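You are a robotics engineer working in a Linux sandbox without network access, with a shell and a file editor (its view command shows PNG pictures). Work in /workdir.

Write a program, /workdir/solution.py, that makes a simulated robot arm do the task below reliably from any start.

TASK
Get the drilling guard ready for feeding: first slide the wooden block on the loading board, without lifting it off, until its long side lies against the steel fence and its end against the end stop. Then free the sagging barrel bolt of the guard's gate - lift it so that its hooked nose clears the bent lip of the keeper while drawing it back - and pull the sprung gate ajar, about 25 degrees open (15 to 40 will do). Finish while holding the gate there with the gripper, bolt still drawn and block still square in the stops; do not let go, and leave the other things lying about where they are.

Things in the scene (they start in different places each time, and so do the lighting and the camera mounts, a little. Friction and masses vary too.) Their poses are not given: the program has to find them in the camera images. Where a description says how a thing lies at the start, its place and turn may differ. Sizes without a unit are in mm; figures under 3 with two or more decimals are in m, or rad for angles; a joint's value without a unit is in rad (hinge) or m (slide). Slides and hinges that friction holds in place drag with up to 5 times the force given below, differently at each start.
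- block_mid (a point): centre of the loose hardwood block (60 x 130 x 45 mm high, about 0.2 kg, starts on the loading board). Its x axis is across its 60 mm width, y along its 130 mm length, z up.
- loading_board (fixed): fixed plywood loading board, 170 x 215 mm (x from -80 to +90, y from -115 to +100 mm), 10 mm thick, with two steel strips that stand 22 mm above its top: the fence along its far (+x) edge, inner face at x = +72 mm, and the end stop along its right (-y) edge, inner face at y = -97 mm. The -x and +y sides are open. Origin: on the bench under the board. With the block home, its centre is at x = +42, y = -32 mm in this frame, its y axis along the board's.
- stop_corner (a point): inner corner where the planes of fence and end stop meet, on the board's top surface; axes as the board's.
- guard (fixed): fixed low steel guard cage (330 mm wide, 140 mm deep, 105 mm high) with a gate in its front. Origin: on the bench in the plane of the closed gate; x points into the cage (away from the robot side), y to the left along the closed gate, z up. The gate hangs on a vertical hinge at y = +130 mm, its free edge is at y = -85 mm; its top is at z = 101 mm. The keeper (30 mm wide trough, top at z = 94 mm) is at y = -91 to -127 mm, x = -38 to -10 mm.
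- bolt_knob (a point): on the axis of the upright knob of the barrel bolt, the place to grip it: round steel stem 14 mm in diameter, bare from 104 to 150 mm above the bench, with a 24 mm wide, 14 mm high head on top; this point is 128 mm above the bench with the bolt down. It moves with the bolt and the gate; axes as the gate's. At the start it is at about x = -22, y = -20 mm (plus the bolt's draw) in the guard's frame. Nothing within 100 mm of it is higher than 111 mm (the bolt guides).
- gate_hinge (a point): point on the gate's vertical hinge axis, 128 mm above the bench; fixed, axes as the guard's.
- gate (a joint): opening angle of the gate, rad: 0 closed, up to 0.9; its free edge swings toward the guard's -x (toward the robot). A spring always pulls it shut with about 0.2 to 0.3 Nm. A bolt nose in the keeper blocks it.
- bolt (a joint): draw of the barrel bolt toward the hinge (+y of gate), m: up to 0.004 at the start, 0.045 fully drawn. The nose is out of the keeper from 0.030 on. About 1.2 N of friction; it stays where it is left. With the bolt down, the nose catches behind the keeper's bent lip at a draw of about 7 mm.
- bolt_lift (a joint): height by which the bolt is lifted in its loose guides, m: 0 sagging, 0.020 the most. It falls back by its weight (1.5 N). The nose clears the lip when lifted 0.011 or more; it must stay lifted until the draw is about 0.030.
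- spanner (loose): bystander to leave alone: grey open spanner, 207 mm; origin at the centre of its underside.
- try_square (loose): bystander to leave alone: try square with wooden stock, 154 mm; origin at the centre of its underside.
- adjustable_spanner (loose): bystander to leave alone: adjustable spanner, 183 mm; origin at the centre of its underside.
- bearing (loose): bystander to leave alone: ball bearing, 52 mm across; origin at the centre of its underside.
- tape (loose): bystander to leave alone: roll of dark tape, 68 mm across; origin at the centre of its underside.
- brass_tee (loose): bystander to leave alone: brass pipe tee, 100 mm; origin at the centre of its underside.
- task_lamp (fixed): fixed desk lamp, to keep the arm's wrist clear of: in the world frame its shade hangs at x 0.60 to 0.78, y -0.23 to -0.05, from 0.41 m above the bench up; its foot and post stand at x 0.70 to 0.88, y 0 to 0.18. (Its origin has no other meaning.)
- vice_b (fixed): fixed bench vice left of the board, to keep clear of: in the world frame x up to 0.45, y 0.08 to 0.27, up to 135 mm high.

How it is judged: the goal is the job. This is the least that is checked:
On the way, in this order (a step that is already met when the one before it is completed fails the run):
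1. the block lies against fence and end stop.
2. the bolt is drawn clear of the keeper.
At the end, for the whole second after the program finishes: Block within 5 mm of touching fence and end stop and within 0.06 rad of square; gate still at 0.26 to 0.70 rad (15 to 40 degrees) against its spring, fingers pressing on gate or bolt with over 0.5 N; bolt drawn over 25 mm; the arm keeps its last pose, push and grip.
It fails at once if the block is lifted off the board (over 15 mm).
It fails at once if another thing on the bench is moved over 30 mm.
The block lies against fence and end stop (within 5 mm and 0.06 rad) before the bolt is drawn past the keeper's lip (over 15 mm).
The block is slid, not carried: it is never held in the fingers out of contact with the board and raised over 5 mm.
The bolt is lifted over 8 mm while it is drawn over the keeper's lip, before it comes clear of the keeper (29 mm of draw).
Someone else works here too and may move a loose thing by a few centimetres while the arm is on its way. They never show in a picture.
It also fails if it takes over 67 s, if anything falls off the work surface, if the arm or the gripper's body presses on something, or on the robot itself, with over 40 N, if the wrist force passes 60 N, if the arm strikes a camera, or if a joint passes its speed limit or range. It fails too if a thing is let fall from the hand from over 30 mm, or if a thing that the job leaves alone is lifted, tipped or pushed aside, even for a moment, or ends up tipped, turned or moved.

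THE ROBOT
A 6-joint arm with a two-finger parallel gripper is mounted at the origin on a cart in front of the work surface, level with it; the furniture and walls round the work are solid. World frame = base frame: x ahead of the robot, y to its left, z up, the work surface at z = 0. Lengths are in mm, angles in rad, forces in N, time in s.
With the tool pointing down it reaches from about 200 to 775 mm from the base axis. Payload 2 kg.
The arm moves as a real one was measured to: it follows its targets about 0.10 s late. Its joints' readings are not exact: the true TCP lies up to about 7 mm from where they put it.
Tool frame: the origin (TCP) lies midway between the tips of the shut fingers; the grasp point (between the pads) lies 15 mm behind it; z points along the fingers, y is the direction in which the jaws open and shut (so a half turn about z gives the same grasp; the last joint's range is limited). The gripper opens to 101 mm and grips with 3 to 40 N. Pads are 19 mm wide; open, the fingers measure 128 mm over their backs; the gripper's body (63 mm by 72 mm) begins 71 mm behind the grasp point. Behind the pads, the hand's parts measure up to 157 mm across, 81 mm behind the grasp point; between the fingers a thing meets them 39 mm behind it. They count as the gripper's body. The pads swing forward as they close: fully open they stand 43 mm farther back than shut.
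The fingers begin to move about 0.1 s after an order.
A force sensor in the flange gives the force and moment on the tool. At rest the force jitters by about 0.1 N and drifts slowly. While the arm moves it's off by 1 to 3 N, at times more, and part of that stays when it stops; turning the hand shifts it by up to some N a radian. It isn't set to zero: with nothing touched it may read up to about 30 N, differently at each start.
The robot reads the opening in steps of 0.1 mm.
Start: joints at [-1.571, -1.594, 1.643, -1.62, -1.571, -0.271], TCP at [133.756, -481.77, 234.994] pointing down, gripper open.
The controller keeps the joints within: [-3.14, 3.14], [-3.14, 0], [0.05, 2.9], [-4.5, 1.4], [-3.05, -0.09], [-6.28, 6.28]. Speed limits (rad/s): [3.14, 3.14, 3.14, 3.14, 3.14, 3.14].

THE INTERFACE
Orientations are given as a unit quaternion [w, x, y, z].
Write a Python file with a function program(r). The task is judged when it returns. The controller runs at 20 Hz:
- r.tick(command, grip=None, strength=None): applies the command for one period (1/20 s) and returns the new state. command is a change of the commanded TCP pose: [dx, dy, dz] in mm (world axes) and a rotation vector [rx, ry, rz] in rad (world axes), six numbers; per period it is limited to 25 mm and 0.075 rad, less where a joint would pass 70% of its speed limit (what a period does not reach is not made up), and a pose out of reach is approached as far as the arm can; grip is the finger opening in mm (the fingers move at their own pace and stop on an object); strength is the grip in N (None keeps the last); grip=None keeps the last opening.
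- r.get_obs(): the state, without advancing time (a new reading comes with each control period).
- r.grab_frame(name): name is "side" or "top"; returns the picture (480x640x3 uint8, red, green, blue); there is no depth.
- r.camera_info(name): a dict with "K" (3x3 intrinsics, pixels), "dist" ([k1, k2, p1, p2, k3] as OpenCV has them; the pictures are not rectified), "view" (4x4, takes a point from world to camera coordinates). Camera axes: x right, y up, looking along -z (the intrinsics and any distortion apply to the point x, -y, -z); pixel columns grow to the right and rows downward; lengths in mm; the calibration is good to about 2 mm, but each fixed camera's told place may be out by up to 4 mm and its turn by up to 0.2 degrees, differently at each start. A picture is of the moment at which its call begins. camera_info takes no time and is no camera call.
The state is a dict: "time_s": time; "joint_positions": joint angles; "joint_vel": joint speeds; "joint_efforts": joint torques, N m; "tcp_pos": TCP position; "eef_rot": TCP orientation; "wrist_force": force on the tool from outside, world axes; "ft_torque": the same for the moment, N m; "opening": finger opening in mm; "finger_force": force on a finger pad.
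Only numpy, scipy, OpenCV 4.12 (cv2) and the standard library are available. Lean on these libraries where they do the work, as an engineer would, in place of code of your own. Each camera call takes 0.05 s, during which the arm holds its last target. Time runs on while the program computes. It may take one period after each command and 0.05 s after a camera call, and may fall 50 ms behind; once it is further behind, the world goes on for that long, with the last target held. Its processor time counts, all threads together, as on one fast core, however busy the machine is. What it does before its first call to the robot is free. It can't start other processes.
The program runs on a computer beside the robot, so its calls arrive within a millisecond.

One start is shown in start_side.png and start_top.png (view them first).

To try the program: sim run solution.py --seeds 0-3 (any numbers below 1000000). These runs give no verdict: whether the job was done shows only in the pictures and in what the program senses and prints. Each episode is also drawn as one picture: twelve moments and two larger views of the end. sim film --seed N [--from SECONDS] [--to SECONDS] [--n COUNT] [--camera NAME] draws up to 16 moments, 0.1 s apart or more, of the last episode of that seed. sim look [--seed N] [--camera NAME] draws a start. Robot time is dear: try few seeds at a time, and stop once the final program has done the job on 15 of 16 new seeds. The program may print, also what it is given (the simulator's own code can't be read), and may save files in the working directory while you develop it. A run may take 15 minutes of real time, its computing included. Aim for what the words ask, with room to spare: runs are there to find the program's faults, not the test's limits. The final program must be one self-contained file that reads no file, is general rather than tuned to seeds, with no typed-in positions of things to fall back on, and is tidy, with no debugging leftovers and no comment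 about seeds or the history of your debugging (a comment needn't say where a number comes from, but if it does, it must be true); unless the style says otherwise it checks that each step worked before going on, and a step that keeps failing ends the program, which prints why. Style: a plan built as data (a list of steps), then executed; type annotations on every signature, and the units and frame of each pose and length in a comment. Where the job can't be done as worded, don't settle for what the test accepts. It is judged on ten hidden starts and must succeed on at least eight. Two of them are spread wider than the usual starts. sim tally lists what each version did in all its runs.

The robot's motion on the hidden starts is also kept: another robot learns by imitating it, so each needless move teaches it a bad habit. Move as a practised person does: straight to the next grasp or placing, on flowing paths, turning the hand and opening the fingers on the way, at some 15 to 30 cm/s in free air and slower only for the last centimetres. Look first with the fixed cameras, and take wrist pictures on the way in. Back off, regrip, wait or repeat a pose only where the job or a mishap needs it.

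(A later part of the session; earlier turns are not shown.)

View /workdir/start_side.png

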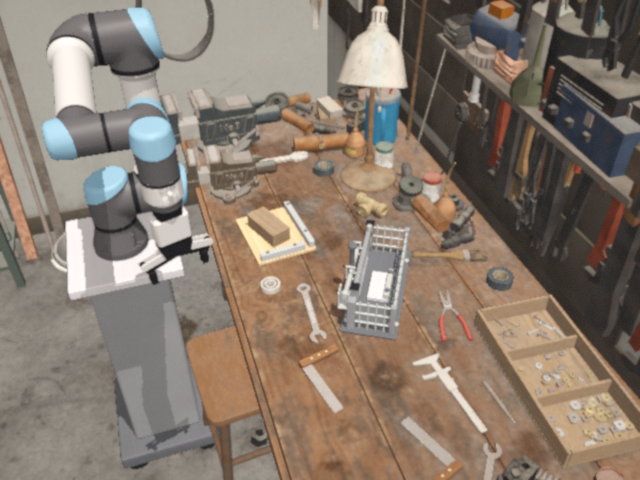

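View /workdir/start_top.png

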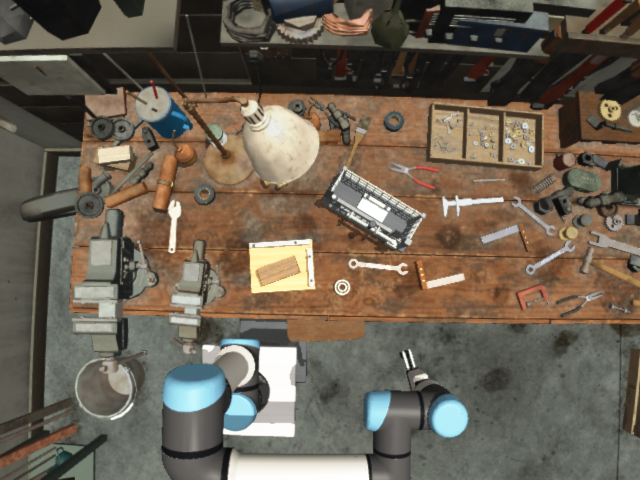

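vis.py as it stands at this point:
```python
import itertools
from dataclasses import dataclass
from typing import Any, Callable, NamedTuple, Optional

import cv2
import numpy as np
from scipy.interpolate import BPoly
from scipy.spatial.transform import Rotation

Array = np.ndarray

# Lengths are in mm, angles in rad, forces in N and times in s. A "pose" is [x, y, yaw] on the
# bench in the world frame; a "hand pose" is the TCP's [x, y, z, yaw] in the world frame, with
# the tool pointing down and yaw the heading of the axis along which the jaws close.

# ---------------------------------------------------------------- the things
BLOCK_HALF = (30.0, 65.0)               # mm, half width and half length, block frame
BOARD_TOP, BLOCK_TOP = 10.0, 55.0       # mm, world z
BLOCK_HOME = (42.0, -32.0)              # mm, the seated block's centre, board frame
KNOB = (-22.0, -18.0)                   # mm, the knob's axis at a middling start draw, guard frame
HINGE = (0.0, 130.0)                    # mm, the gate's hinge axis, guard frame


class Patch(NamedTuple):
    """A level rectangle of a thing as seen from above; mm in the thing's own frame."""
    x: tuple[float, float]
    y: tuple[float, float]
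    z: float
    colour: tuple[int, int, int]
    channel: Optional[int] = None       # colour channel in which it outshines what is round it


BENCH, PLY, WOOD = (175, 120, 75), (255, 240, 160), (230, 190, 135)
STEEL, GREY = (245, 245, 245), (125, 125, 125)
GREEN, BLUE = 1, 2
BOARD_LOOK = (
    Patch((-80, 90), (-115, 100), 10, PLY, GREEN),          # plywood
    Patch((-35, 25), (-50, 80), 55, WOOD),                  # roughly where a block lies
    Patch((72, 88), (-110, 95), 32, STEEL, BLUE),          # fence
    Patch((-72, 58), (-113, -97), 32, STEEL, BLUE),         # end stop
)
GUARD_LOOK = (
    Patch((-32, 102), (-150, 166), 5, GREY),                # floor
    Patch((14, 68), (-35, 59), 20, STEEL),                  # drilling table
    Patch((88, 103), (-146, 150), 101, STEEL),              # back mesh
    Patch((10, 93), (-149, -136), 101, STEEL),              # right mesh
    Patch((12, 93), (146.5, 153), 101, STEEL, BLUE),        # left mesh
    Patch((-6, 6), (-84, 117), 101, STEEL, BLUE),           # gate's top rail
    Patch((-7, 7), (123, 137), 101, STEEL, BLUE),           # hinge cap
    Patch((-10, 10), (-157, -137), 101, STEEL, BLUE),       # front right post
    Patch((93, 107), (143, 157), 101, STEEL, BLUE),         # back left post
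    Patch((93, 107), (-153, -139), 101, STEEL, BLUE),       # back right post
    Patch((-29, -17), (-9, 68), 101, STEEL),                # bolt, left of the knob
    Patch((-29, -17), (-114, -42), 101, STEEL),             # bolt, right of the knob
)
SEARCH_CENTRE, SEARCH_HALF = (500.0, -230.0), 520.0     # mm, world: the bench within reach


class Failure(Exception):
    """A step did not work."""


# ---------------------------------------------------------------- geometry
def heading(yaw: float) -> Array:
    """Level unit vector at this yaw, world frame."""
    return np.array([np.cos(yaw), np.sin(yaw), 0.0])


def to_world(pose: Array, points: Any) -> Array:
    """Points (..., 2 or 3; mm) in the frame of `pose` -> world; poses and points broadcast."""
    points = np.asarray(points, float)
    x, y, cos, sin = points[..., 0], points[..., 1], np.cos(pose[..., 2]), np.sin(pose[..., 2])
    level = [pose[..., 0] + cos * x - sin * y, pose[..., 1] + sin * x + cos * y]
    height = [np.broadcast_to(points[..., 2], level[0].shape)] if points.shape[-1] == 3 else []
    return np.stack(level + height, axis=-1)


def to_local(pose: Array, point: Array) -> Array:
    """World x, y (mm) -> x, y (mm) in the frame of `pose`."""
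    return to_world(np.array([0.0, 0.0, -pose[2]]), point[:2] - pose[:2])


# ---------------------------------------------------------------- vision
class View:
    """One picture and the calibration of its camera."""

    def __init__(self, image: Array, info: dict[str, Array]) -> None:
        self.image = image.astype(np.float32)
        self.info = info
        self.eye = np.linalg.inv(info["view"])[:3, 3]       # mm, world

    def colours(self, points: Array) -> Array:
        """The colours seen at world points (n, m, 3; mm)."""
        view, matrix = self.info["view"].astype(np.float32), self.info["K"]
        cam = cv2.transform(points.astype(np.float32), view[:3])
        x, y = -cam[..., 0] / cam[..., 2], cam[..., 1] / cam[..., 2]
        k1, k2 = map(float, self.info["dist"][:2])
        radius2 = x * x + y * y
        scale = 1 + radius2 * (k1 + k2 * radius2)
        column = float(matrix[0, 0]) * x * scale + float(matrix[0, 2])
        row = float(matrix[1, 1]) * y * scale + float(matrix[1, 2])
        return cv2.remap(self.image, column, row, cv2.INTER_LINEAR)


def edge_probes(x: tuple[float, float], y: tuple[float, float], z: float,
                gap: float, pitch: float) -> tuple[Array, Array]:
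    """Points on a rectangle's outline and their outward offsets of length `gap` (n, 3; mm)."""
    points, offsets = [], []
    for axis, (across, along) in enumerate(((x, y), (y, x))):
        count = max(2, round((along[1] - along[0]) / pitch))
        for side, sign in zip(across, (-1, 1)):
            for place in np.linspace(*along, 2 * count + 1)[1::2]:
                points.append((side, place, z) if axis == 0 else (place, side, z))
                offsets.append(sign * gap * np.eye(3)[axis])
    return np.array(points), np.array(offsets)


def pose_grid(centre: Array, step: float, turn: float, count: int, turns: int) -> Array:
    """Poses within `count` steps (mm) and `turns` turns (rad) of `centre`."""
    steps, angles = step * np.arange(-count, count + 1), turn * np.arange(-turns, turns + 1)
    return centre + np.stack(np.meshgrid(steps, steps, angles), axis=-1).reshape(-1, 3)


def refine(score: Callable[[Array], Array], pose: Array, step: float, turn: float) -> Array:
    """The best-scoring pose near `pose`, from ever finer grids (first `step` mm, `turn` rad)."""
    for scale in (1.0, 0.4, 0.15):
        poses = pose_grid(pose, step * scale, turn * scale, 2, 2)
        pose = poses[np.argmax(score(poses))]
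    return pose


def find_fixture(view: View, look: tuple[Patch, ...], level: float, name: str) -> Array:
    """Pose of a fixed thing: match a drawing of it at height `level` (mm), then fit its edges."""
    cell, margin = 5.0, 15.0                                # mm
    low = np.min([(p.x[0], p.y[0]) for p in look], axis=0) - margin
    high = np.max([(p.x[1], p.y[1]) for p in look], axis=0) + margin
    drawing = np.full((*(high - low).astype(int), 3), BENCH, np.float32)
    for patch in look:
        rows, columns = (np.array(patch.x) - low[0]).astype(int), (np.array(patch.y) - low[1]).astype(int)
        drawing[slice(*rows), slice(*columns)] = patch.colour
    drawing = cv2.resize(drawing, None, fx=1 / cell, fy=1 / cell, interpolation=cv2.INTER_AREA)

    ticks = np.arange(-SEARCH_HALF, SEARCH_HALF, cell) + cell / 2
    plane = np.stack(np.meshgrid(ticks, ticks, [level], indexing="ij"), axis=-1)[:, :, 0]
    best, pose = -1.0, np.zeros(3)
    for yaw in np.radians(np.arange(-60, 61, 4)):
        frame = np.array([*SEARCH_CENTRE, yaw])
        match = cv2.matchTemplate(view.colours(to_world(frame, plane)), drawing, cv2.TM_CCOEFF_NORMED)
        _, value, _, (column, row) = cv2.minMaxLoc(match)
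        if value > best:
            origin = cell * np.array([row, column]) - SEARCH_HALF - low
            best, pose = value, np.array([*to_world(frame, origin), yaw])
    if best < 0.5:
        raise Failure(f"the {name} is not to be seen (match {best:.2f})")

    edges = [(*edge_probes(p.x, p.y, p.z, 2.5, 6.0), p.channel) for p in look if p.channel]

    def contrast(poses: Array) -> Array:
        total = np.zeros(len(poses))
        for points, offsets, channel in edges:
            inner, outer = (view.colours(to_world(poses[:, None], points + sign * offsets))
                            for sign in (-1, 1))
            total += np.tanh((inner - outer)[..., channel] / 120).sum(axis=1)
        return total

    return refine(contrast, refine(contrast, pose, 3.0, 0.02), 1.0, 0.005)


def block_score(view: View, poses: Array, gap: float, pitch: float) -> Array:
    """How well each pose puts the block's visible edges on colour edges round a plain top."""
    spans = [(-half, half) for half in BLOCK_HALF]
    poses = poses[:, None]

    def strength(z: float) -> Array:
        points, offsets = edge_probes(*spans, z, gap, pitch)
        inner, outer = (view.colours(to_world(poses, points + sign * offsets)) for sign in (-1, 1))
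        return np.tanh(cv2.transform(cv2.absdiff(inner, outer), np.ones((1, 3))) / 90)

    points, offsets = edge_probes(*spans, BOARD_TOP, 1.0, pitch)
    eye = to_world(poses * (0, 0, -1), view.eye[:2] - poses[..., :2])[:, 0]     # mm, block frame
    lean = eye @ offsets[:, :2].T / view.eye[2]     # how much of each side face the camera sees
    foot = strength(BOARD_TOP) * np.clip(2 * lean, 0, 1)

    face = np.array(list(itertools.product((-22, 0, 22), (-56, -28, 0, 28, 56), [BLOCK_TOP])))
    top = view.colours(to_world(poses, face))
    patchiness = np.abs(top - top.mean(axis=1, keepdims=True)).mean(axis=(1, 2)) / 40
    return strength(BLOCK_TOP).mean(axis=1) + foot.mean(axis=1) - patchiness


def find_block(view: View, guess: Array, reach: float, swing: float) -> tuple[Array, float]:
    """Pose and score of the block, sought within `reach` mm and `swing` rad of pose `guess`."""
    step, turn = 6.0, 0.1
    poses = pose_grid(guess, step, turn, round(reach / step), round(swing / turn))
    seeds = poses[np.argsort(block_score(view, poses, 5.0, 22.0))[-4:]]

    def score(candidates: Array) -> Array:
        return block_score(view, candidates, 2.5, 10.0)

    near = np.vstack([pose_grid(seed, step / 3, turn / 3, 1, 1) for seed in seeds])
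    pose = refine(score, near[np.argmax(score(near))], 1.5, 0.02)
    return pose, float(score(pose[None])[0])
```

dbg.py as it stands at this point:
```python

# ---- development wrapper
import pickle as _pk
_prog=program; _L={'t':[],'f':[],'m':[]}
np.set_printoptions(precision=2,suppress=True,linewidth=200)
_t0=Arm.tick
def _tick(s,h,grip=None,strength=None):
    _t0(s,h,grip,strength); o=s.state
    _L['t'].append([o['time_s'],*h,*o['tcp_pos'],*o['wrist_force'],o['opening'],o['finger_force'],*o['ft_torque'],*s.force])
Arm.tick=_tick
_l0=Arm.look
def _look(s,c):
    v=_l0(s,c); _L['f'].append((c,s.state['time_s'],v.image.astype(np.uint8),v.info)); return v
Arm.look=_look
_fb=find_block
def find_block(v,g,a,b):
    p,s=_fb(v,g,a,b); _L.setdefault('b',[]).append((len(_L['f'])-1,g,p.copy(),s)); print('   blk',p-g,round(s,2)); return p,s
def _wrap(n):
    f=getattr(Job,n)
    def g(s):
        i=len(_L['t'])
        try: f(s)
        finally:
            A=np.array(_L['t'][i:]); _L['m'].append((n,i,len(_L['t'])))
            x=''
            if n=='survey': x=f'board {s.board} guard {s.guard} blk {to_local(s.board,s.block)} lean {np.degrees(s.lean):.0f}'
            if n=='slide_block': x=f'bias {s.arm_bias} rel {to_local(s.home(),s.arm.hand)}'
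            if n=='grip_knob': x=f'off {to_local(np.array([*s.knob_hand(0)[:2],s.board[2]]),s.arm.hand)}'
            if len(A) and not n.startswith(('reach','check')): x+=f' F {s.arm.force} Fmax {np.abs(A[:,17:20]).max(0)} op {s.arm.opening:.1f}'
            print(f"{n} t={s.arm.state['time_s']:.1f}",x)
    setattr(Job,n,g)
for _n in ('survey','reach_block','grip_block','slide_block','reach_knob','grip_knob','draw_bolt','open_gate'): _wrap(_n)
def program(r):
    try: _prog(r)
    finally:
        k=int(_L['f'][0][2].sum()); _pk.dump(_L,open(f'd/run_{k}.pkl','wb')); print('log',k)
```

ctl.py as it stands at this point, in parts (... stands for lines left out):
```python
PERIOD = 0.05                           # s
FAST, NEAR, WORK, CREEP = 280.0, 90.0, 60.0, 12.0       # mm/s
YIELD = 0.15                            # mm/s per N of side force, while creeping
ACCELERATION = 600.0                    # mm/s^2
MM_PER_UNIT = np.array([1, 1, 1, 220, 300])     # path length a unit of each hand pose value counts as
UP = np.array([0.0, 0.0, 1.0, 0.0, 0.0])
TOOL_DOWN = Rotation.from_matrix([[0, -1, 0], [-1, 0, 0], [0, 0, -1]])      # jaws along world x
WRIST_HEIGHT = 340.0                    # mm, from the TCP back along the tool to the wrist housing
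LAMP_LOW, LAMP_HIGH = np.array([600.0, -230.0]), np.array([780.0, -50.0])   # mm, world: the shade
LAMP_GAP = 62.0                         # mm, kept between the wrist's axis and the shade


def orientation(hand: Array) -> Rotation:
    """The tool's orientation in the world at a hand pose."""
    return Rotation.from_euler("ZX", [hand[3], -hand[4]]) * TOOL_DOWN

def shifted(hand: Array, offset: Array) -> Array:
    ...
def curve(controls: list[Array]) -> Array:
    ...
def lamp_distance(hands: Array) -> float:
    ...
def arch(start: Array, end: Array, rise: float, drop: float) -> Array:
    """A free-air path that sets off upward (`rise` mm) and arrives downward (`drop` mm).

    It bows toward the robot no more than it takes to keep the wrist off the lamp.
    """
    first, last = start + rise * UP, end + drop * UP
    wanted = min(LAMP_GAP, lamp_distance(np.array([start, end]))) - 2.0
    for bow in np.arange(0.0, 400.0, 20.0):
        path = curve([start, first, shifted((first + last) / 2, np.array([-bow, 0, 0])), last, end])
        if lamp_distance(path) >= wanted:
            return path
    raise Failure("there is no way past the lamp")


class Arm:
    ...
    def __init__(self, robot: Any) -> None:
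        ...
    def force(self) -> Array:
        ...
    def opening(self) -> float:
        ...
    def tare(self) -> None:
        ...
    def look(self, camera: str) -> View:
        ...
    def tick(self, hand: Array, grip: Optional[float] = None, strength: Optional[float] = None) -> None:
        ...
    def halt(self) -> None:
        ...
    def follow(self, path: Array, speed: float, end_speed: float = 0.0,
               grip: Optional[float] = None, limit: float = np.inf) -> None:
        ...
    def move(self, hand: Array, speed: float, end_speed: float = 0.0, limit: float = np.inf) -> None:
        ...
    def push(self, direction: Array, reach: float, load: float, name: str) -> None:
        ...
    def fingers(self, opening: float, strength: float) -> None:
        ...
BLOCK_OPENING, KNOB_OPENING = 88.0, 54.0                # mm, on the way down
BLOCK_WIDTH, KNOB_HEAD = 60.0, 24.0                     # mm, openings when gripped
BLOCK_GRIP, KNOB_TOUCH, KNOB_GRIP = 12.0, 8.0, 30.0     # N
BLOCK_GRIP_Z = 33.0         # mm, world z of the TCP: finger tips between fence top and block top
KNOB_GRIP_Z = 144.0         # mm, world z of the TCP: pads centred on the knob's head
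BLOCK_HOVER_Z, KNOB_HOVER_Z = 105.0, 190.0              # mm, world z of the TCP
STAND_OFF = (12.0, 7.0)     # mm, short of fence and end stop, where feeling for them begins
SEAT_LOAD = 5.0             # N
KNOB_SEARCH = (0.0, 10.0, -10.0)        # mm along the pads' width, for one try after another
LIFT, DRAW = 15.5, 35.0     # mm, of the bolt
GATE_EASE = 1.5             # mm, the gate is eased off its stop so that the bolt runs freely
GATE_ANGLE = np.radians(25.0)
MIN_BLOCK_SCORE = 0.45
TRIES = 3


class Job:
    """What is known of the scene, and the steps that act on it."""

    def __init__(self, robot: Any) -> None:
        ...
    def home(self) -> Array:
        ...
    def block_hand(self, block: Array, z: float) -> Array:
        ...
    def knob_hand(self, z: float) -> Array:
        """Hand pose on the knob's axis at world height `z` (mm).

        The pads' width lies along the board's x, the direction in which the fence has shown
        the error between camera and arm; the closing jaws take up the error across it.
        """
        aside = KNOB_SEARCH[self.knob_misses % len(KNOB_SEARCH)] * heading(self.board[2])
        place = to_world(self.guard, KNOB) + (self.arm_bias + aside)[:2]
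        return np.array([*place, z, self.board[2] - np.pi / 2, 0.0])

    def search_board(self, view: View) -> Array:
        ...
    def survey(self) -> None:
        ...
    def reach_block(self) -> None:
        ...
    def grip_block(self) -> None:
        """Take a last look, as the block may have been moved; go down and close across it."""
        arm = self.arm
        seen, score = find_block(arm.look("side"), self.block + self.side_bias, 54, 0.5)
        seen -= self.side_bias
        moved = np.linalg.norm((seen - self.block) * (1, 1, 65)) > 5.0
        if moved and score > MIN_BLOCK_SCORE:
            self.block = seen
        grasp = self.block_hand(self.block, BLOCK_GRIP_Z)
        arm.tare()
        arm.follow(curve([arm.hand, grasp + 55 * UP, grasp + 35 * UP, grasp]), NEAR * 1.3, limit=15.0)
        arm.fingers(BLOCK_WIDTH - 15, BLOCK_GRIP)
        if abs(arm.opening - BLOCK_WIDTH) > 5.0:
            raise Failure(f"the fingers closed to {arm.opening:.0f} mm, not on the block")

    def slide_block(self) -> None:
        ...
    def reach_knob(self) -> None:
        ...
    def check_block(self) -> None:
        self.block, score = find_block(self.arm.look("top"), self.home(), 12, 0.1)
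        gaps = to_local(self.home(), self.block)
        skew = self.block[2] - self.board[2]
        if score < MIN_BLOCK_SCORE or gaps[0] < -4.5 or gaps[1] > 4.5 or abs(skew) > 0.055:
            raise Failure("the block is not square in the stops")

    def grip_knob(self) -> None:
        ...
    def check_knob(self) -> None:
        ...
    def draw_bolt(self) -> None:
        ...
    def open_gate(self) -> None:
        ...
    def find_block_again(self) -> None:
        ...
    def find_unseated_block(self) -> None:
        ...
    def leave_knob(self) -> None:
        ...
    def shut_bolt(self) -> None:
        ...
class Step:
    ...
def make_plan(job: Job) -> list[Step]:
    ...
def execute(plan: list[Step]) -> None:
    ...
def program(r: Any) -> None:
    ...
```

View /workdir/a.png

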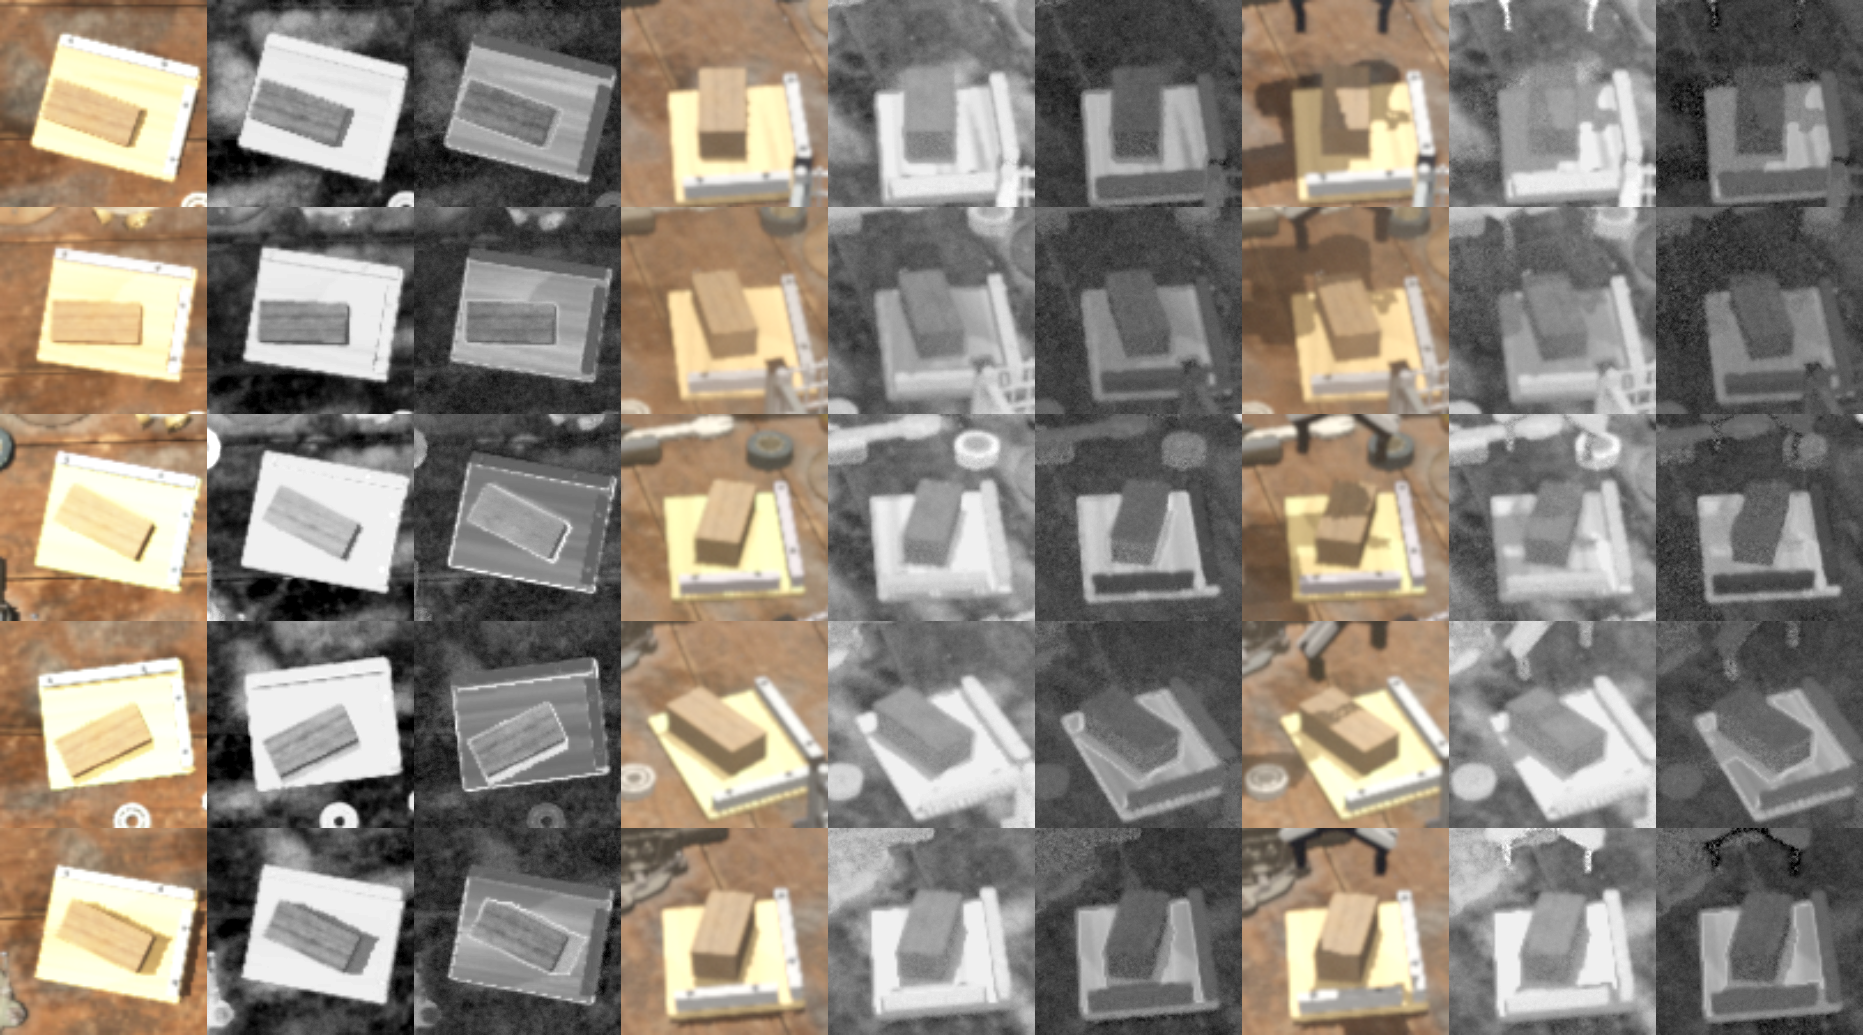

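```bash
cd /workdir; python3 - <<'E'
s=open('vis.py').read()
def rep(a,b):
    global s
    assert s.count(a)==1,a
    s=s.replace(a,b)
rep('''        self.image = image.astype(np.float32)
''','''        rgb = image.astype(np.float32)
        yellowness = cv2.transform(cv2.log(rgb + 1), np.array([[-0.6, 1.0, -0.4]]))     # shadow-proof
        self.image = np.dstack([rgb, cv2.blur(yellowness, (3, 3))])
''')
rep('"""The colours seen at','"""Red, green, blue and yellowness seen at')
rep("GREEN, BLUE = 1, 2","GREEN, BLUE, YELLOW = 1, 2, 3           # channels of a View")
rep("match = cv2.matchTemplate(view.colours(to_world(frame, plane)), drawing, cv2.TM_CCOEFF_NORMED)","seen = cv2.cvtColor(view.colours(to_world(frame, plane)), cv2.COLOR_RGBA2RGB)\n        match = cv2.matchTemplate(seen, drawing, cv2.TM_CCOEFF_NORMED)")
a=s.index('def block_score');b=s.index('def find_block')
s=s[:a]+'''def block_score(view: View, poses: Array, gap: float, pitch: float) -> Array:
    """How well each pose puts the block's edges on colour edges, with yellow board round it."""
    spans = [(-half, half) for half in BLOCK_HALF]
    poses = poses[:, None]

    def contrasts(z: float) -> tuple[Array, Array]:
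        points, offsets = edge_probes(*spans, z, gap, pitch)
        inner, outer = (view.colours(to_world(poses, points + sign * offsets)) for sign in (-1, 1))
        colour = cv2.transform(cv2.absdiff(inner, outer), np.array([[1.0, 1.0, 1.0, 0.0]]))
        return np.tanh(colour / 90), np.tanh((outer - inner)[..., YELLOW] / 0.04)

    normals = edge_probes(*spans, 0.0, 1.0, pitch)[1][:, :2]
    eye = to_world(poses * (0, 0, -1), view.eye[:2] - poses[..., :2])[:, 0]     # mm, block frame
    shown = np.clip(2 * eye @ normals.T / view.eye[2], 0, 1)    # how much of each side face shows
    (top_colour, top_yellow), (foot_colour, foot_yellow) = contrasts(BLOCK_TOP), contrasts(BOARD_TOP)
    edges = top_colour + shown * foot_colour
    outline = (1 - shown) * top_yellow + shown * foot_yellow

    body = np.array(list(itertools.product((-21, 21), (-54, -18, 18, 54), (BOARD_TOP + 8, BLOCK_TOP))))
    patchiness = view.colours(to_world(poses, body))[..., YELLOW].std(axis=1) / PATCH
    return (edges + WY * outline).mean(axis=1) - patchiness

WY=1.0;PATCH=.1

'''+s[b:]
open('vis.py','w').write(s)
E
sed -i 's/v.image.astype/v.image[...,:3].astype/' dbg.py
cat > tb.py <<'E'
import vis,pickle,glob,lib,time
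from vis import *
cv2.setNumThreads(1); np.set_printoptions(precision=2,suppress=True,linewidth=200)
C=[]
for f in sorted(glob.glob('d/run_*')):
    L=pickle.load(open(f,'rb')); 
    if len(L['f'])>2: C.append((f,View(*L['f'][1][2:]),View(*L['f'][2][2:]),L['b'][0][2]))
ST=[]
for i in range(12):
    d=lib.load(i); T=View(d['top'][0],d['top_i']); b=find_fixture(T,BOARD_LOOK,15,'b'); ST.append((T,View(d['side'][0],d['side_i']),b))
for vis.WY,vis.PATCH in((1,.1),(1.5,.05),(.6,.07)):
    print(vis.WY,vis.PATCH); rng=np.random.default_rng(0)
    for f,S0,S1,k in C:
        k0,s0=find_block(S0,k,18,.1); E=[];t=time.time()
        for _ in range(8):
            p,s=find_block(S1,k0+rng.uniform(-1,1,3)*(35,35,.3),54,.5);E.append([*(p-k0),s])
        E=np.array(E); print(f,round(s0,2),np.abs(E[:,:3]).max(0),E[:,3].min().round(2),round((time.time()-t)/8,3))
    R=[]
    for T,S,b in ST:
        k,s=find_block(T,np.array([*to_world(b,(0,5)),b[2]]),60,.8); k2,s2=find_block(S,np.array([*to_world(b,(0,5)),b[2]]),60,.8)
        R.append([*to_local(b,k),k[2]-b[2],s,*(k2-k),s2])
    print(np.array(R).T)
E
python3 tb.py
```

```bash
cd /workdir; python3 - <<'E'
s=open('ctl.py').read()
def rep(a,b):
    global s
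    assert s.count(a)==1,a
    s=s.replace(a,b)
rep("LAMP_GAP = 62.0 ","LAMP_GAP = 55.0 ")
rep('''    wanted = min(LAMP_GAP, lamp_distance(np.array([start, end]))) - 2.0
    for bow in np.arange(0.0, 400.0, 20.0):
        path = curve([start, first, shifted((first + last) / 2, np.array([-bow, 0, 0])), last, end])
''','''    wanted = min(LAMP_GAP, lamp_distance(np.array([start, end]))) - 5.0
    for bow in np.arange(0.0, 400.0, 15.0):
        back = np.array([-bow, 0.0, 0.0])
        path = curve([start, shifted(first, back / 2), shifted((first + last) / 2, back), last, end])
''')
rep('''        return np.array([*place, z, self.board[2] - np.pi / 2, 0.0])''','''        turn = np.pi / 2 if self.lean else -np.pi / 2       # swings a leaning wrist away from the lamp
        return np.array([*place, z, self.board[2] + turn, 0.0])''')
open('ctl.py','w').write(s)
E
cat > tp.py <<'E'
import numpy as np
exec(open('vis.py').read()+open('ctl.py').read())
np.set_printoptions(precision=2,suppress=True,linewidth=200)
rng=np.random.default_rng(0);R=[];bad=0
for n in range(600):
    j=Job.__new__(Job); j.knob_misses=0;j.arm_bias=np.zeros(3)
    j.board=np.array([rng.uniform(430,590),rng.uniform(-140,20),rng.uniform(-.35,.35)])
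    j.guard=np.array([rng.uniform(420,600),rng.uniform(-490,-350),rng.uniform(-.7,.45)])
    cs=to_world(j.guard,[(x,166) for x in(-32,30,105)])
    if max(to_local(j.board,c)[1] for c in cs)>-125: continue
    j.block=np.array([*to_world(j.board,(rng.uniform(-25,15),rng.uniform(-10,30))),j.board[2]+rng.uniform(-.5,.5)])
    for j.lean in np.radians(np.arange(0,36,2)):
        if lamp_distance(curve([j.block_hand(p,33) for p in(j.block,j.home())]))>=LAMP_GAP:break
    s=np.array([133.7,-481.8,235,.27,0]); h=j.block_hand(j.home(),33)
    try:
        a=arch(s,j.block_hand(j.block,105),0,100); b=arch(h,j.knob_hand(190),190,50)
    except Failure: print('fail',j.home(),np.degrees(j.lean),j.knob_hand(0)); continue
    def clr(P):
        m=999
        for p in P:
            for sg in(-1,1):
                q=p[:3]+sg*45*heading(p[3]); l=to_local(j.guard,q)
                if -50<l[0]<120 and abs(l[1])<175: m=min(m,q[2]-(164 if np.hypot(*(l-KNOB))<30 else 111))
        return m
    i=np.argmax(b[:,2]>h[2]+8)
    R.append([np.degrees(j.lean),lamp_distance(a),lamp_distance(b),clr(a),clr(b),min(h[0],b[-1,0])-b[:,0].min(),np.linalg.norm(np.diff(b[:,:3],axis=0),axis=1).sum()/np.linalg.norm(b[-1,:3]-h[:3]),np.hypot(*(b[i]-h)[:2])])
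R=np.array(R);print(len(R));print(np.percentile(R,[0,5,50,75,95,100],axis=0))
E
python3 tp.py
```

```text
1 0.1
d/run_101940701.pkl 1.35 [0.3  0.34 0.01] 1.26 0.02
d/run_104399778.pkl 1.3 [1.05 2.31 0.  ] 1.28 0.019
d/run_105841810.pkl 1.2 [15.51 45.04  0.02] 0.87 0.019
d/run_106170839.pkl 1.34 [1.02 0.45 0.02] 1.11 0.019
d/run_111851822.pkl 1.01 [0.33 1.04 0.01] 0.85 0.019
[[-15.76  -0.5   -2.81 -18.85 -47.36  -4.36   4.89 -13.2    2.38 -22.12 -16.94 -17.5 ]
 [ 17.82   7.78  -0.05  -5.36  18.37  -8.42   0.34   6.37  -8.08   8.4   13.56   8.41]
 [ -0.09   0.13  -0.26  -0.2    0.01   0.45  -0.1    0.19  -0.07   0.32   0.12  -0.22]
 [  1.3    1.63   1.05   1.38   0.63   0.84   1.38   1.47   0.76   0.92   1.35   1.27]
 [-18.38   6.    -0.38  -7.85  41.62  -0.83   7.9   -3.93   3.77 -10.3    0.05   7.12]
 [-45.05  -7.2   12.6  -48.45 -23.35   9.25   6.58   2.27  -6.27   7.17   8.6    7.87]
 [  0.01  -0.04  -0.01  -0.02  -0.26  -0.     0.01   0.01   0.    -0.01   0.01  -0.01]
 [  1.22   1.55   1.29   1.26   1.34   1.4    1.14   1.51   1.36   1.35   1.     1.11]]
1.5 0.05
d/run_101940701.pkl 1.4 [0.49 0.71 0.02] 1.28 0.02
d/run_104399778.pkl 1.39 [0.9  2.08 0.  ] 1.37 0.02
d/run_105841810.pkl 1.32 [15.63 45.19  0.02] 0.95 0.019
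d/run_106170839.pkl 1.45 [0.4  0.34 0.01] 1.21 0.02
d/run_111851822.pkl 1.02 [0.1  1.57 0.01] 0.84 0.018
[[-15.76  -0.52  -0.05 -18.86 -47.13  -4.58   4.67 -13.18   2.19 -21.92 -16.94 -17.63]
 [ 17.82   7.78  -0.53  -5.58  17.35  -8.45   0.32   6.37  -7.82   7.09  13.56   8.3 ]
 [ -0.09   0.13  -0.25  -0.2    0.     0.45  -0.1    0.19  -0.08   0.32   0.12  -0.21]
 [  1.49   1.94   1.19   1.59   0.64   0.81   1.62   1.72   0.68   0.89   1.53   1.5 ]
 [-18.9    5.8   -3.05  -7.62  42.    -0.45   7.9   -3.8    4.23 -10.9    0.27   7.65]
 [-46.    -6.98  14.23 -48.   -21.93   9.25   6.55   2.2   -7.18   8.68   8.6    8.33]
 [  0.01  -0.04  -0.02  -0.02  -0.26  -0.02   0.01   0.01   0.01  -0.01   0.01  -0.02]
 [  1.34   1.71   1.37   1.41   1.47   1.45   1.19   1.63   1.46   1.39   1.     1.2 ]]
0.6 0.07
d/run_101940701.pkl 1.24 [0.15 0.34 0.01] 1.15 0.023
d/run_104399778.pkl 1.18 [1.01 2.   0.  ] 1.15 0.024
d/run_105841810.pkl 1.06 [16.07 45.98  0.02] 0.75 0.026
d/run_106170839.pkl 1.19 [0.46 0.33 0.02] 1.0 0.023
d/run_111851822.pkl 0.94 [0.26 0.75 0.01] 0.78 0.025
[[-15.49  -0.5   -2.06 -18.86 -47.65  -4.33   5.03 -12.91   2.56 -21.99 -16.94 -16.65]
 [ 17.65   7.78   3.22  -5.58  18.67  -8.64   0.15   6.41  -7.87   8.23  13.56   8.38]
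 [ -0.1    0.13  -0.26  -0.2    0.     0.45  -0.09   0.19  -0.08   0.32   0.12  -0.21]
 [  1.05   1.28   0.86   1.08   0.48   0.77   1.07   1.17   0.69   0.82   1.09   0.98]
 [ -3.4    5.93  -2.23   0.6   41.4   -1.05   7.77  -4.     3.62 -10.38   0.07   6.3 ]
 [  2.15  -7.2    9.1   -2.15 -24.38   8.88   6.62   2.73  -6.83   6.95   8.38   8.17]
 [  0.02  -0.04  -0.01  -0.02  -0.26  -0.     0.     0.     0.01  -0.01   0.01  -0.02]
 [  1.06   1.35   1.16   1.05   1.19   1.25   1.03   1.37   1.25   1.23   0.93   1.01]]
```

```text
fail [ 612.53 -178.21   -0.3 ] 34.0 [ 397.39 -403.5     0.      1.27    0.  ]
fail [ 553.41 -166.07   -0.25] 32.0 [ 535.79 -457.45    0.      1.32    0.  ]
fail [ 624.54 -164.77   -0.11] 32.0 [ 475.89 -439.05    0.      1.46    0.  ]
fail [ 619.64 -174.03   -0.09] 32.0 [ 473.72 -483.13    0.      1.48    0.  ]
488
[[  0.    50.25  50.01  89.56  43.93   0.     1.15   0.2 ]
 [  0.    69.89  50.23 105.36  45.01   0.     1.17   0.25]
 [  2.   120.37  56.21 999.    47.04   0.     1.22   0.35]
 [ 14.   143.89  82.47 999.    47.99   1.7    1.24   2.59]
 [ 26.   174.83 114.31 999.    79.    52.48   1.29   6.62]
 [ 32.   202.16 130.96 999.    79.   112.43   1.47   9.63]]
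```

```bash
cd /workdir; python3 - <<'E'
s=open('vis.py').read()
a=s.index('def block_score');b=s.index('def find_block')
s=s[:a]+'''def block_score(view: View, poses: Array, gap: float, pitch: float) -> Array:
    """How well each pose explains the picture as the block: edges first, then an even colour."""
    spans = [(-half, half) for half in BLOCK_HALF]
    poses = poses[:, None]

    def contrasts(z: float) -> tuple[Array, Array]:
        """Gain in brightness and in yellowness outward across the outline at height `z` (mm)."""
        points, offsets = edge_probes(*spans, z, gap, pitch)
        inner, outer = (view.colours(to_world(poses, points + sign * offsets)) for sign in (-1, 1))
        gain = outer - inner
        return np.tanh(cv2.transform(gain, BRIGHTNESS) / 30), np.tanh(gain[..., YELLOW] / 0.04)

    def spread(heights: tuple[float, ...], mix: Array) -> Array:
        """Unevenness of a mix of channels within the block at these heights (mm)."""
        points = np.array(list(itertools.product((-22, 22), (-57, -19, 19, 57), heights)))
        return cv2.transform(view.colours(to_world(poses, points)), mix).std(axis=1)

    normals = edge_probes(*spans, 0.0, 1.0, pitch)[1][:, :2]
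    eye = to_world(poses * (0, 0, -1), view.eye[:2] - poses[..., :2])[:, 0]     # mm, block frame
    shown = np.clip(2 * eye @ normals.T / view.eye[2], 0, 1)    # how much of each side face shows
    (top, top_yellow), (foot, foot_yellow) = contrasts(BLOCK_TOP), contrasts(BOARD_TOP)
    if view.overhead:       # the board is too bright here to keep its hue
        edges = np.abs(top) + shown * np.abs(foot)
        return edges.mean(axis=1) - spread((BLOCK_TOP,), BRIGHTNESS) / 50
    # The side faces are dark; the arm's shadow adds edges of brightness but hardly any of hue.
    edges = (1 - shown) * (np.abs(top) + top_yellow) + shown * (foot - top + foot_yellow)
    return edges.mean(axis=1) - spread((15.0, 35.0, BLOCK_TOP), np.eye(4)[[YELLOW]]) / 0.07


'''+s[b:]
s=s.replace('''# mm, world

    def colours''','''# mm, world
        self.overhead = info["view"][2, 2] > 0.9

    def colours''')
s=s.replace("# channels of a View\n","# channels of a View\nBRIGHTNESS = np.array([[1, 1, 1, 0]]) / 3\n")
open('vis.py','w').write(s)
E
sed -i 's/in((1,.1),(1.5,.05),(.6,.07))/in((1,.1),)/' tb.py; python3 tb.py
```

```text
1 0.1
d/run_101940701.pkl 1.3 [0.2  0.39 0.  ] 1.22 0.033
d/run_104399778.pkl 1.28 [1.45 2.45 0.01] 1.24 0.032
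d/run_105841810.pkl 1.16 [1.02 4.95 0.03] 0.8 0.032
d/run_106170839.pkl 1.28 [0.66 0.33 0.01] 1.07 0.032
d/run_111851822.pkl 0.98 [0.17 1.05 0.01] 0.81 0.032
[[-14.76  -1.06  -2.64 -19.08  -2.46  -1.36   9.44 -12.53   3.32 -18.76 -16.65 -15.85]
 [ 25.84   7.68   3.84  -5.57   4.08  -6.61  -0.26   6.46  -4.17   9.36  13.61   8.5 ]
 [ -0.09   0.14  -0.26  -0.19  -0.27   0.45  -0.09   0.2   -0.07   0.33   0.12  -0.2 ]
 [  0.75   0.83   0.73   0.77   0.66   0.78   0.8    0.8    0.77   0.81   0.82   0.68]
 [ -6.67   6.23  -1.55   3.6    0.83  -3.17   4.3   -4.67   3.62 -13.43  -0.45   5.5 ]
 [ -6.68  -6.82   8.45  -2.98   0.23   7.85   6.47   2.27 -11.17   6.22   8.15   8.17]
 [  0.03  -0.05  -0.01  -0.01   0.01  -0.03  -0.02  -0.01   0.    -0.02   0.01  -0.03]
 [  1.17   1.53   1.27   1.07   1.29   1.36   1.09   1.5    1.33   1.3    0.97   1.09]]
```

```bash
cd /workdir; python3 - <<'E'
s=open('ctl.py').read()
def rep(a,b):
    global s
    assert s.count(a)==1,a
    s=s.replace(a,b)
a=s.index("    wanted = min(");b=s.index("class Arm")
s=s[:a]+'''    backs = np.outer(np.arange(0.0, 450.0, 15.0), (-1, 0, 0))
    paths = [curve([start, shifted(first, back / 2), shifted((first + last) / 2, back), last, end])
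             for back in backs]
    gaps = np.array([lamp_distance(path) for path in paths])
    if gaps.max() < WRIST_RADIUS:
        raise Failure("there is no way past the lamp")
    return paths[np.argmax(gaps >= min(LAMP_GAP, gaps.max()) - 3.0)]


'''+s[b:]
rep("LAMP_LOW, LAMP_HIGH =","WRIST_RADIUS = 40.0                     # mm\nLAMP_LOW, LAMP_HIGH =")
rep("(1, 1, 65)) > 5.0","(1, 1, 65)) > 8.0")
rep("MIN_BLOCK_SCORE = 0.45","MIN_BLOCK_SCORE = 0.5")
rep('''        if score < MIN_BLOCK_SCORE or gaps[0] < -4.5 or gaps[1] > 4.5 or abs(skew) > 0.055:''','''        if score < MIN_BLOCK_SCORE / 2 or gaps[0] < -4.5 or gaps[1] > 4.5 or abs(skew) > 0.055:''')
open('ctl.py','w').write(s)
E
python3 tp.py; cat vis.py ctl.py dbg.py > dev.py; sim run dev.py --seeds 0,4,10,11,12,13,14,15
```

```text
492
[[  0.    40.31  45.82  87.02  43.93   0.     1.15   0.2 ]
 [  0.    68.32  52.19 103.94  45.01   0.     1.17   0.25]
 [  2.   119.66  56.19 999.    47.04   0.     1.22   0.36]
 [ 14.   143.7   82.26 999.    47.99   3.78   1.25   2.79]
 [ 26.   174.78 114.31 999.    79.    65.63   1.32   7.63]
 [ 34.   202.16 130.96 999.    79.   130.69   1.55  11.26]]
seed 0: ran (14.24 s, 0.44 s of it while the program computed)
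  peaks (forces smoothed over 0.04 s; joint_speed as a share of its limit): {'wrist_N': 17.08, 'joint_speed': 0.45}
  printed:
       blk [-9.1  23.78 -0.09] 0.75
       blk [-7.12 -6.68  0.03] 1.17
    survey t=0.0 board [ 522.06 -120.45   -0.24] guard [ 478.13 -436.41   -0.46] blk [-14.52  25.91] lean 32
    reach_block t=3.1 
       blk [0.67 2.45 0.01] 0.79
    grip_block t=4.3  F [-0.78 -0.73  2.91] Fmax [1.65 2.26 3.48] op 59.7
    slide_block t=6.7 bias [-0.05  0.01 -0.  ] rel [-0.07  3.6 ] F [ 1.17  7.94 -2.14] Fmax [9.91 7.94 6.22] op 59.7
    reach_knob t=9.4 
       blk [-4.23 -0.88  0.02] 0.85
    grip_knob t=10.6 off [0. 0.] F [-0.71 -2.71  3.34] Fmax [1.97 4.29 3.81] op 21.9
    draw_bolt t=11.6  F [ 0.57 -5.56 -1.91] Fmax [1.36 5.88 3.63] op 21.9
    open_gate t=12.9  F [ 4.91 -3.74 -2.54] Fmax [4.99 6.32 3.37] op 21.9
       blk [-4.23 -0.88  0.02] 0.85
    Done: block in the stops, bolt drawn, gate held ajar.
    log 105841810
seed 4: ran (16.13 s, 0.43 s of it while the program computed)
  peaks (forces smoothed over 0.04 s; joint_speed as a share of its limit): {'wrist_N': 20.63, 'joint_speed': 0.39}
  printed:
       blk [-2.6  -0.38 -0.27] 0.65
       blk [0.67 0.08 0.01] 1.28
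    survey t=0.0 board [548.45   2.21  -0.22] guard [ 569.77 -426.88    0.26] blk [-2.46  4.08] lean 8
    reach_block t=3.4 
       blk [0.   0.   0.01] 1.13
    grip_block t=4.6  F [-1.46 -1.42  4.59] Fmax [3.14 2.1  5.56] op 59.7
    slide_block t=8.4 bias [ 7.65 -1.68  0.  ] rel [ 7.76 -3.61] F [ 2.85  8.17 -4.86] Fmax [11.59  8.17  8.24] op 59.7
    reach_knob t=11.3 
       blk [-3.12 -0.88  0.01] 0.85
    grip_knob t=12.5 off [0. 0.] F [-2.66 -1.45  6.48] Fmax [3.86 3.22 6.48] op 22.0
    draw_bolt t=13.5  F [ 2.86 -1.38 -1.68] Fmax [3.49 2.47 4.1 ] op 22.0
    open_gate t=14.8  F [ 2.3  -2.97 -1.17] Fmax [3.73 3.17 1.96] op 22.0
       blk [-3.12 -1.    0.01] 0.82
    Done: block in the stops, bolt drawn, gate held ajar.
    log 106170839
seed 10: ran (15.04 s, 0.44 s of it while the program computed)
  peaks (forces smoothed over 0.04 s; joint_speed as a share of its limit): {'wrist_N': 17.2, 'joint_speed': 0.44}
  printed:
       blk [-14.88  11.4    0.12] 0.81
       blk [-0.38  8.53  0.01] 0.98
    survey t=0.0 board [558.33 -52.    -0.18] guard [ 556.75 -381.65    0.03] blk [-16.65  13.61] lean 18
    reach_block t=3.2 
       blk [0.   0.83 0.01] 0.81
    grip_block t=4.4  F [0.4  0.18 4.7 ] Fmax [5.53 1.79 5.79] op 59.7
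    slide_block t=7.5 bias [ 2.91 -0.52  0.  ] rel [ 2.89 -1.06] F [ 0.84 10.15 -0.21] Fmax [ 9.99 10.15  7.29] op 59.7
    reach_knob t=10.2 
       blk [-3.62 -0.22  0.01] 0.86
    grip_knob t=11.4 off [0. 0.] F [-2.55 -1.52  6.4 ] Fmax [2.91 3.47 6.4 ] op 21.9
    draw_bolt t=12.4  F [ 2.29 -3.   -1.59] Fmax [3.09 4.1  4.47] op 21.9
    open_gate t=13.7  F [ 1.96 -3.75 -1.23] Fmax [3.84 4.05 2.62] op 21.9
       blk [-3.62 -0.22  0.01] 0.86
    Done: block in the stops, bolt drawn, gate held ajar.
    log 111851822
seed 11: ran (15.95 s, 0.4 s of it while the program computed)
  peaks (forces smoothed over 0.04 s; joint_speed as a share of its limit): {'wrist_N': 16.18, 'joint_speed': 0.37}
  printed:
       blk [-14.6    7.18  -0.2 ] 0.68
       blk [ 5.4   7.77 -0.03] 1.1
    survey t=0.0 board [519.23  -2.09  -0.24] guard [ 574.94 -427.18    0.16] blk [-15.87   8.57] lean 6
    reach_block t=3.2 
       blk [ 0.    0.   -0.03] 1.1
    grip_block t=4.5  F [-0.81  0.39  4.01] Fmax [1.64 0.74 4.6 ] op 59.7
    slide_block t=8.3 bias [ 8.81 -2.11  0.  ] rel [ 8.99 -3.59] F [ 1.85  7.88 -2.38] Fmax [9.96 7.88 7.44] op 59.7
    reach_knob t=11.2 
       blk [-0.23  0.    0.01] 0.81
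    grip_knob t=12.3 off [0. 0.] F [-0.35 -2.04  4.15] Fmax [0.9  7.1  5.81] op 22.0
    draw_bolt t=13.3  F [ 3.17 -5.44 -1.83] Fmax [3.51 6.91 2.17] op 21.9
    open_gate t=14.6  F [ 1.06 -7.38 -1.19] Fmax [4.1  7.52 2.04] op 21.9
       blk [0. 0. 0.] 0.81
    Done: block in the stops, bolt drawn, gate held ajar.
    log 101747338
seed 12: ran (14.61 s, 0.31 s of it while the program computed)
  peaks (forces smoothed over 0.04 s; joint_speed as a share of its limit): {'wrist_N': 15.29, 'joint_speed': 0.26}
  printed:
       blk [-29.4  -10.45   0.19] 0.78
       blk [-5.4   0.83 -0.03] 1.33
    survey t=0.0 board [496.79 -42.63  -0.16] guard [ 536.19 -372.03   -0.34] blk [-27.36 -10.  ] lean 0
    reach_block t=2.9 
       blk [ 0.23  0.23 -0.02] 1.11
    grip_block t=4.1  F [ 0.38 -0.84  3.73] Fmax [1.43 1.54 4.29] op 59.7
    slide_block t=7.2 bias [ 2.58 -0.42  0.  ] rel [ 2.54 -1.6 ] F [ 1.53  9.03 -1.13] Fmax [8.32 9.03 7.44] op 59.7
    reach_knob t=9.8 
       blk [-4.23 -1.55  0.03] 0.84
    grip_knob t=11.0 off [0. 0.] F [-1.18 -4.34  7.47] Fmax [1.73 6.04 7.47] op 21.9
    draw_bolt t=12.0  F [ 1.11 -6.08 -1.01] Fmax [1.11 6.24 5.83] op 21.9
    open_gate t=13.3  F [ 3.75 -4.82 -0.8 ] Fmax [4.22 6.41 1.63] op 21.9
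       blk [-4.23 -1.72  0.03] 0.84
    Done: block in the stops, bolt drawn, gate held ajar.
    log 103444625
seed 13: ran (15.41 s, 0.41 s of it while the program computed)
  peaks (forces smoothed over 0.04 s; joint_speed as a share of its limit): {'wrist_N': 18.23, 'joint_speed': 0.37}
  printed:
       blk [-17.12   6.73  -0.29] 0.75
       blk [-5.17  1.12 -0.03] 1.15
    survey t=0.0 board [524.14  17.46  -0.12] guard [ 562.77 -400.27   -0.23] blk [-17.81   9.62] lean 2
    reach_block t=3.3 
       blk [ 0.23 -0.23 -0.03] 0.77
    grip_block t=4.5  F [-0.23 -0.1   4.65] Fmax [1.5  0.57 6.04] op 59.7
    slide_block t=7.8 bias [ 1.17 -0.14  0.  ] rel [ 1.14 -1.86] F [ 1.73  6.6  -3.65] Fmax [9.43 6.6  6.36] op 59.7
    reach_knob t=10.6 
       blk [-3.4  -2.83  0.01] 0.84
    grip_knob t=11.8 off [0. 0.] F [-0.46 -0.46  4.76] Fmax [0.74 2.13 4.76] op 21.9
    draw_bolt t=12.8  F [ 2.46 -1.39 -1.94] Fmax [2.46 2.36 3.3 ] op 21.9
    open_gate t=14.1  F [ 1.59 -2.51 -1.88] Fmax [3.5  3.5  3.83] op 21.9
       blk [-3.4  -2.38  0.01] 0.84
    Done: block in the stops, bolt drawn, gate held ajar.
    log 104332639
seed 14: ran (15.13 s, 0.48 s of it while the program computed)
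  peaks (forces smoothed over 0.04 s; joint_speed as a share of its limit): {'wrist_N': 16.22, 'joint_speed': 0.23}
  printed:
       blk [-2.6  -8.    0.14] 0.83
       blk [ 0.38 -3.47 -0.01] 1.18
    survey t=0.0 board [496.54  -8.27   0.18] guard [ 418.91 -442.28   -0.08] blk [-4.01 -2.39] lean 0
    reach_block t=3.2 
       blk [ 0.    0.6  -0.02] 0.85
    grip_block t=4.4  F [-0.9  -0.28  4.07] Fmax [1.79 1.65 4.35] op 59.7
    slide_block t=7.4 bias [3.43 0.63 0.  ] rel [ 3.33 -1.13] F [-3.07  8.94  2.11] Fmax [10.42  8.94  8.28] op 59.7
    reach_knob t=10.3 
       blk [ 0.6 -1.1  0. ] 0.91
    grip_knob t=11.5 off [0. 0.] F [ 1.24 -8.04  6.15] Fmax [ 2.53 11.2   8.03] op 21.9
    draw_bolt t=12.5  F [ 3.87 -3.04 -1.59] Fmax [ 3.87 11.44  4.58] op 21.9
    open_gate t=13.8  F [ 9.1  -2.22 -1.19] Fmax [9.1  3.45 2.37] op 21.9
       blk [ 0.83 -0.88 -0.  ] 0.91
    Done: block in the stops, bolt drawn, gate held ajar.
    log 108023044
seed 15: ran (15.49 s, 0.49 s of it while the program computed)
  peaks (forces smoothed over 0.04 s; joint_speed as a share of its limit): {'wrist_N': 19.0, 'joint_speed': 0.33}
  printed:
       blk [-0.38 11.18 -0.28] 0.62
       blk [ 0.23 -5.1  -0.03] 1.33
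    survey t=0.0 board [478.29 -15.07  -0.22] guard [ 477.49 -385.06   -0.41] blk [-2.84 15.81] lean 0
    reach_block t=3.3 
       blk [-0.38  1.02 -0.03] 1.09
    grip_block t=4.5  F [-1.14  0.27  4.76] Fmax [1.51 0.91 6.07] op 59.7
    slide_block t=8.0 bias [ 4.55 -1.04  0.  ] rel [ 4.47 -1.67] F [ 2.19  8.1  -2.91] Fmax [10.55  8.1   9.58] op 59.7
    reach_knob t=10.7 
       blk [-2.95  2.65  0.02] 0.78
    grip_knob t=11.9 off [0. 0.] F [-1.31 -3.37  6.21] Fmax [1.83 4.85 6.21] op 21.9
    draw_bolt t=12.9  F [ 0.31 -5.4  -1.94] Fmax [1.98 5.77 4.31] op 21.9
    open_gate t=14.1  F [ 0.32 -6.22 -1.54] Fmax [0.99 7.01 2.35] op 21.9
       blk [-2.95  2.65  0.02] 0.78
    Done: block in the stops, bolt drawn, gate held ajar.
    log 105782523
seed 0 drawn, picture: /workdir/pics/film_32_0.png
seed 4 drawn, picture: /workdir/pics/film_32_4.png
seed 10 drawn, picture: /workdir/pics/film_32_10.png
seed 11 drawn, picture: /workdir/pics/film_32_11.png
seed 12 drawn, picture: /workdir/pics/film_32_12.png
seed 13 drawn, picture: /workdir/pics/film_32_13.png
seed 14 drawn, picture: /workdir/pics/film_32_14.png
seed 15 drawn, picture: /workdir/pics/film_32_15.png
8 run
```

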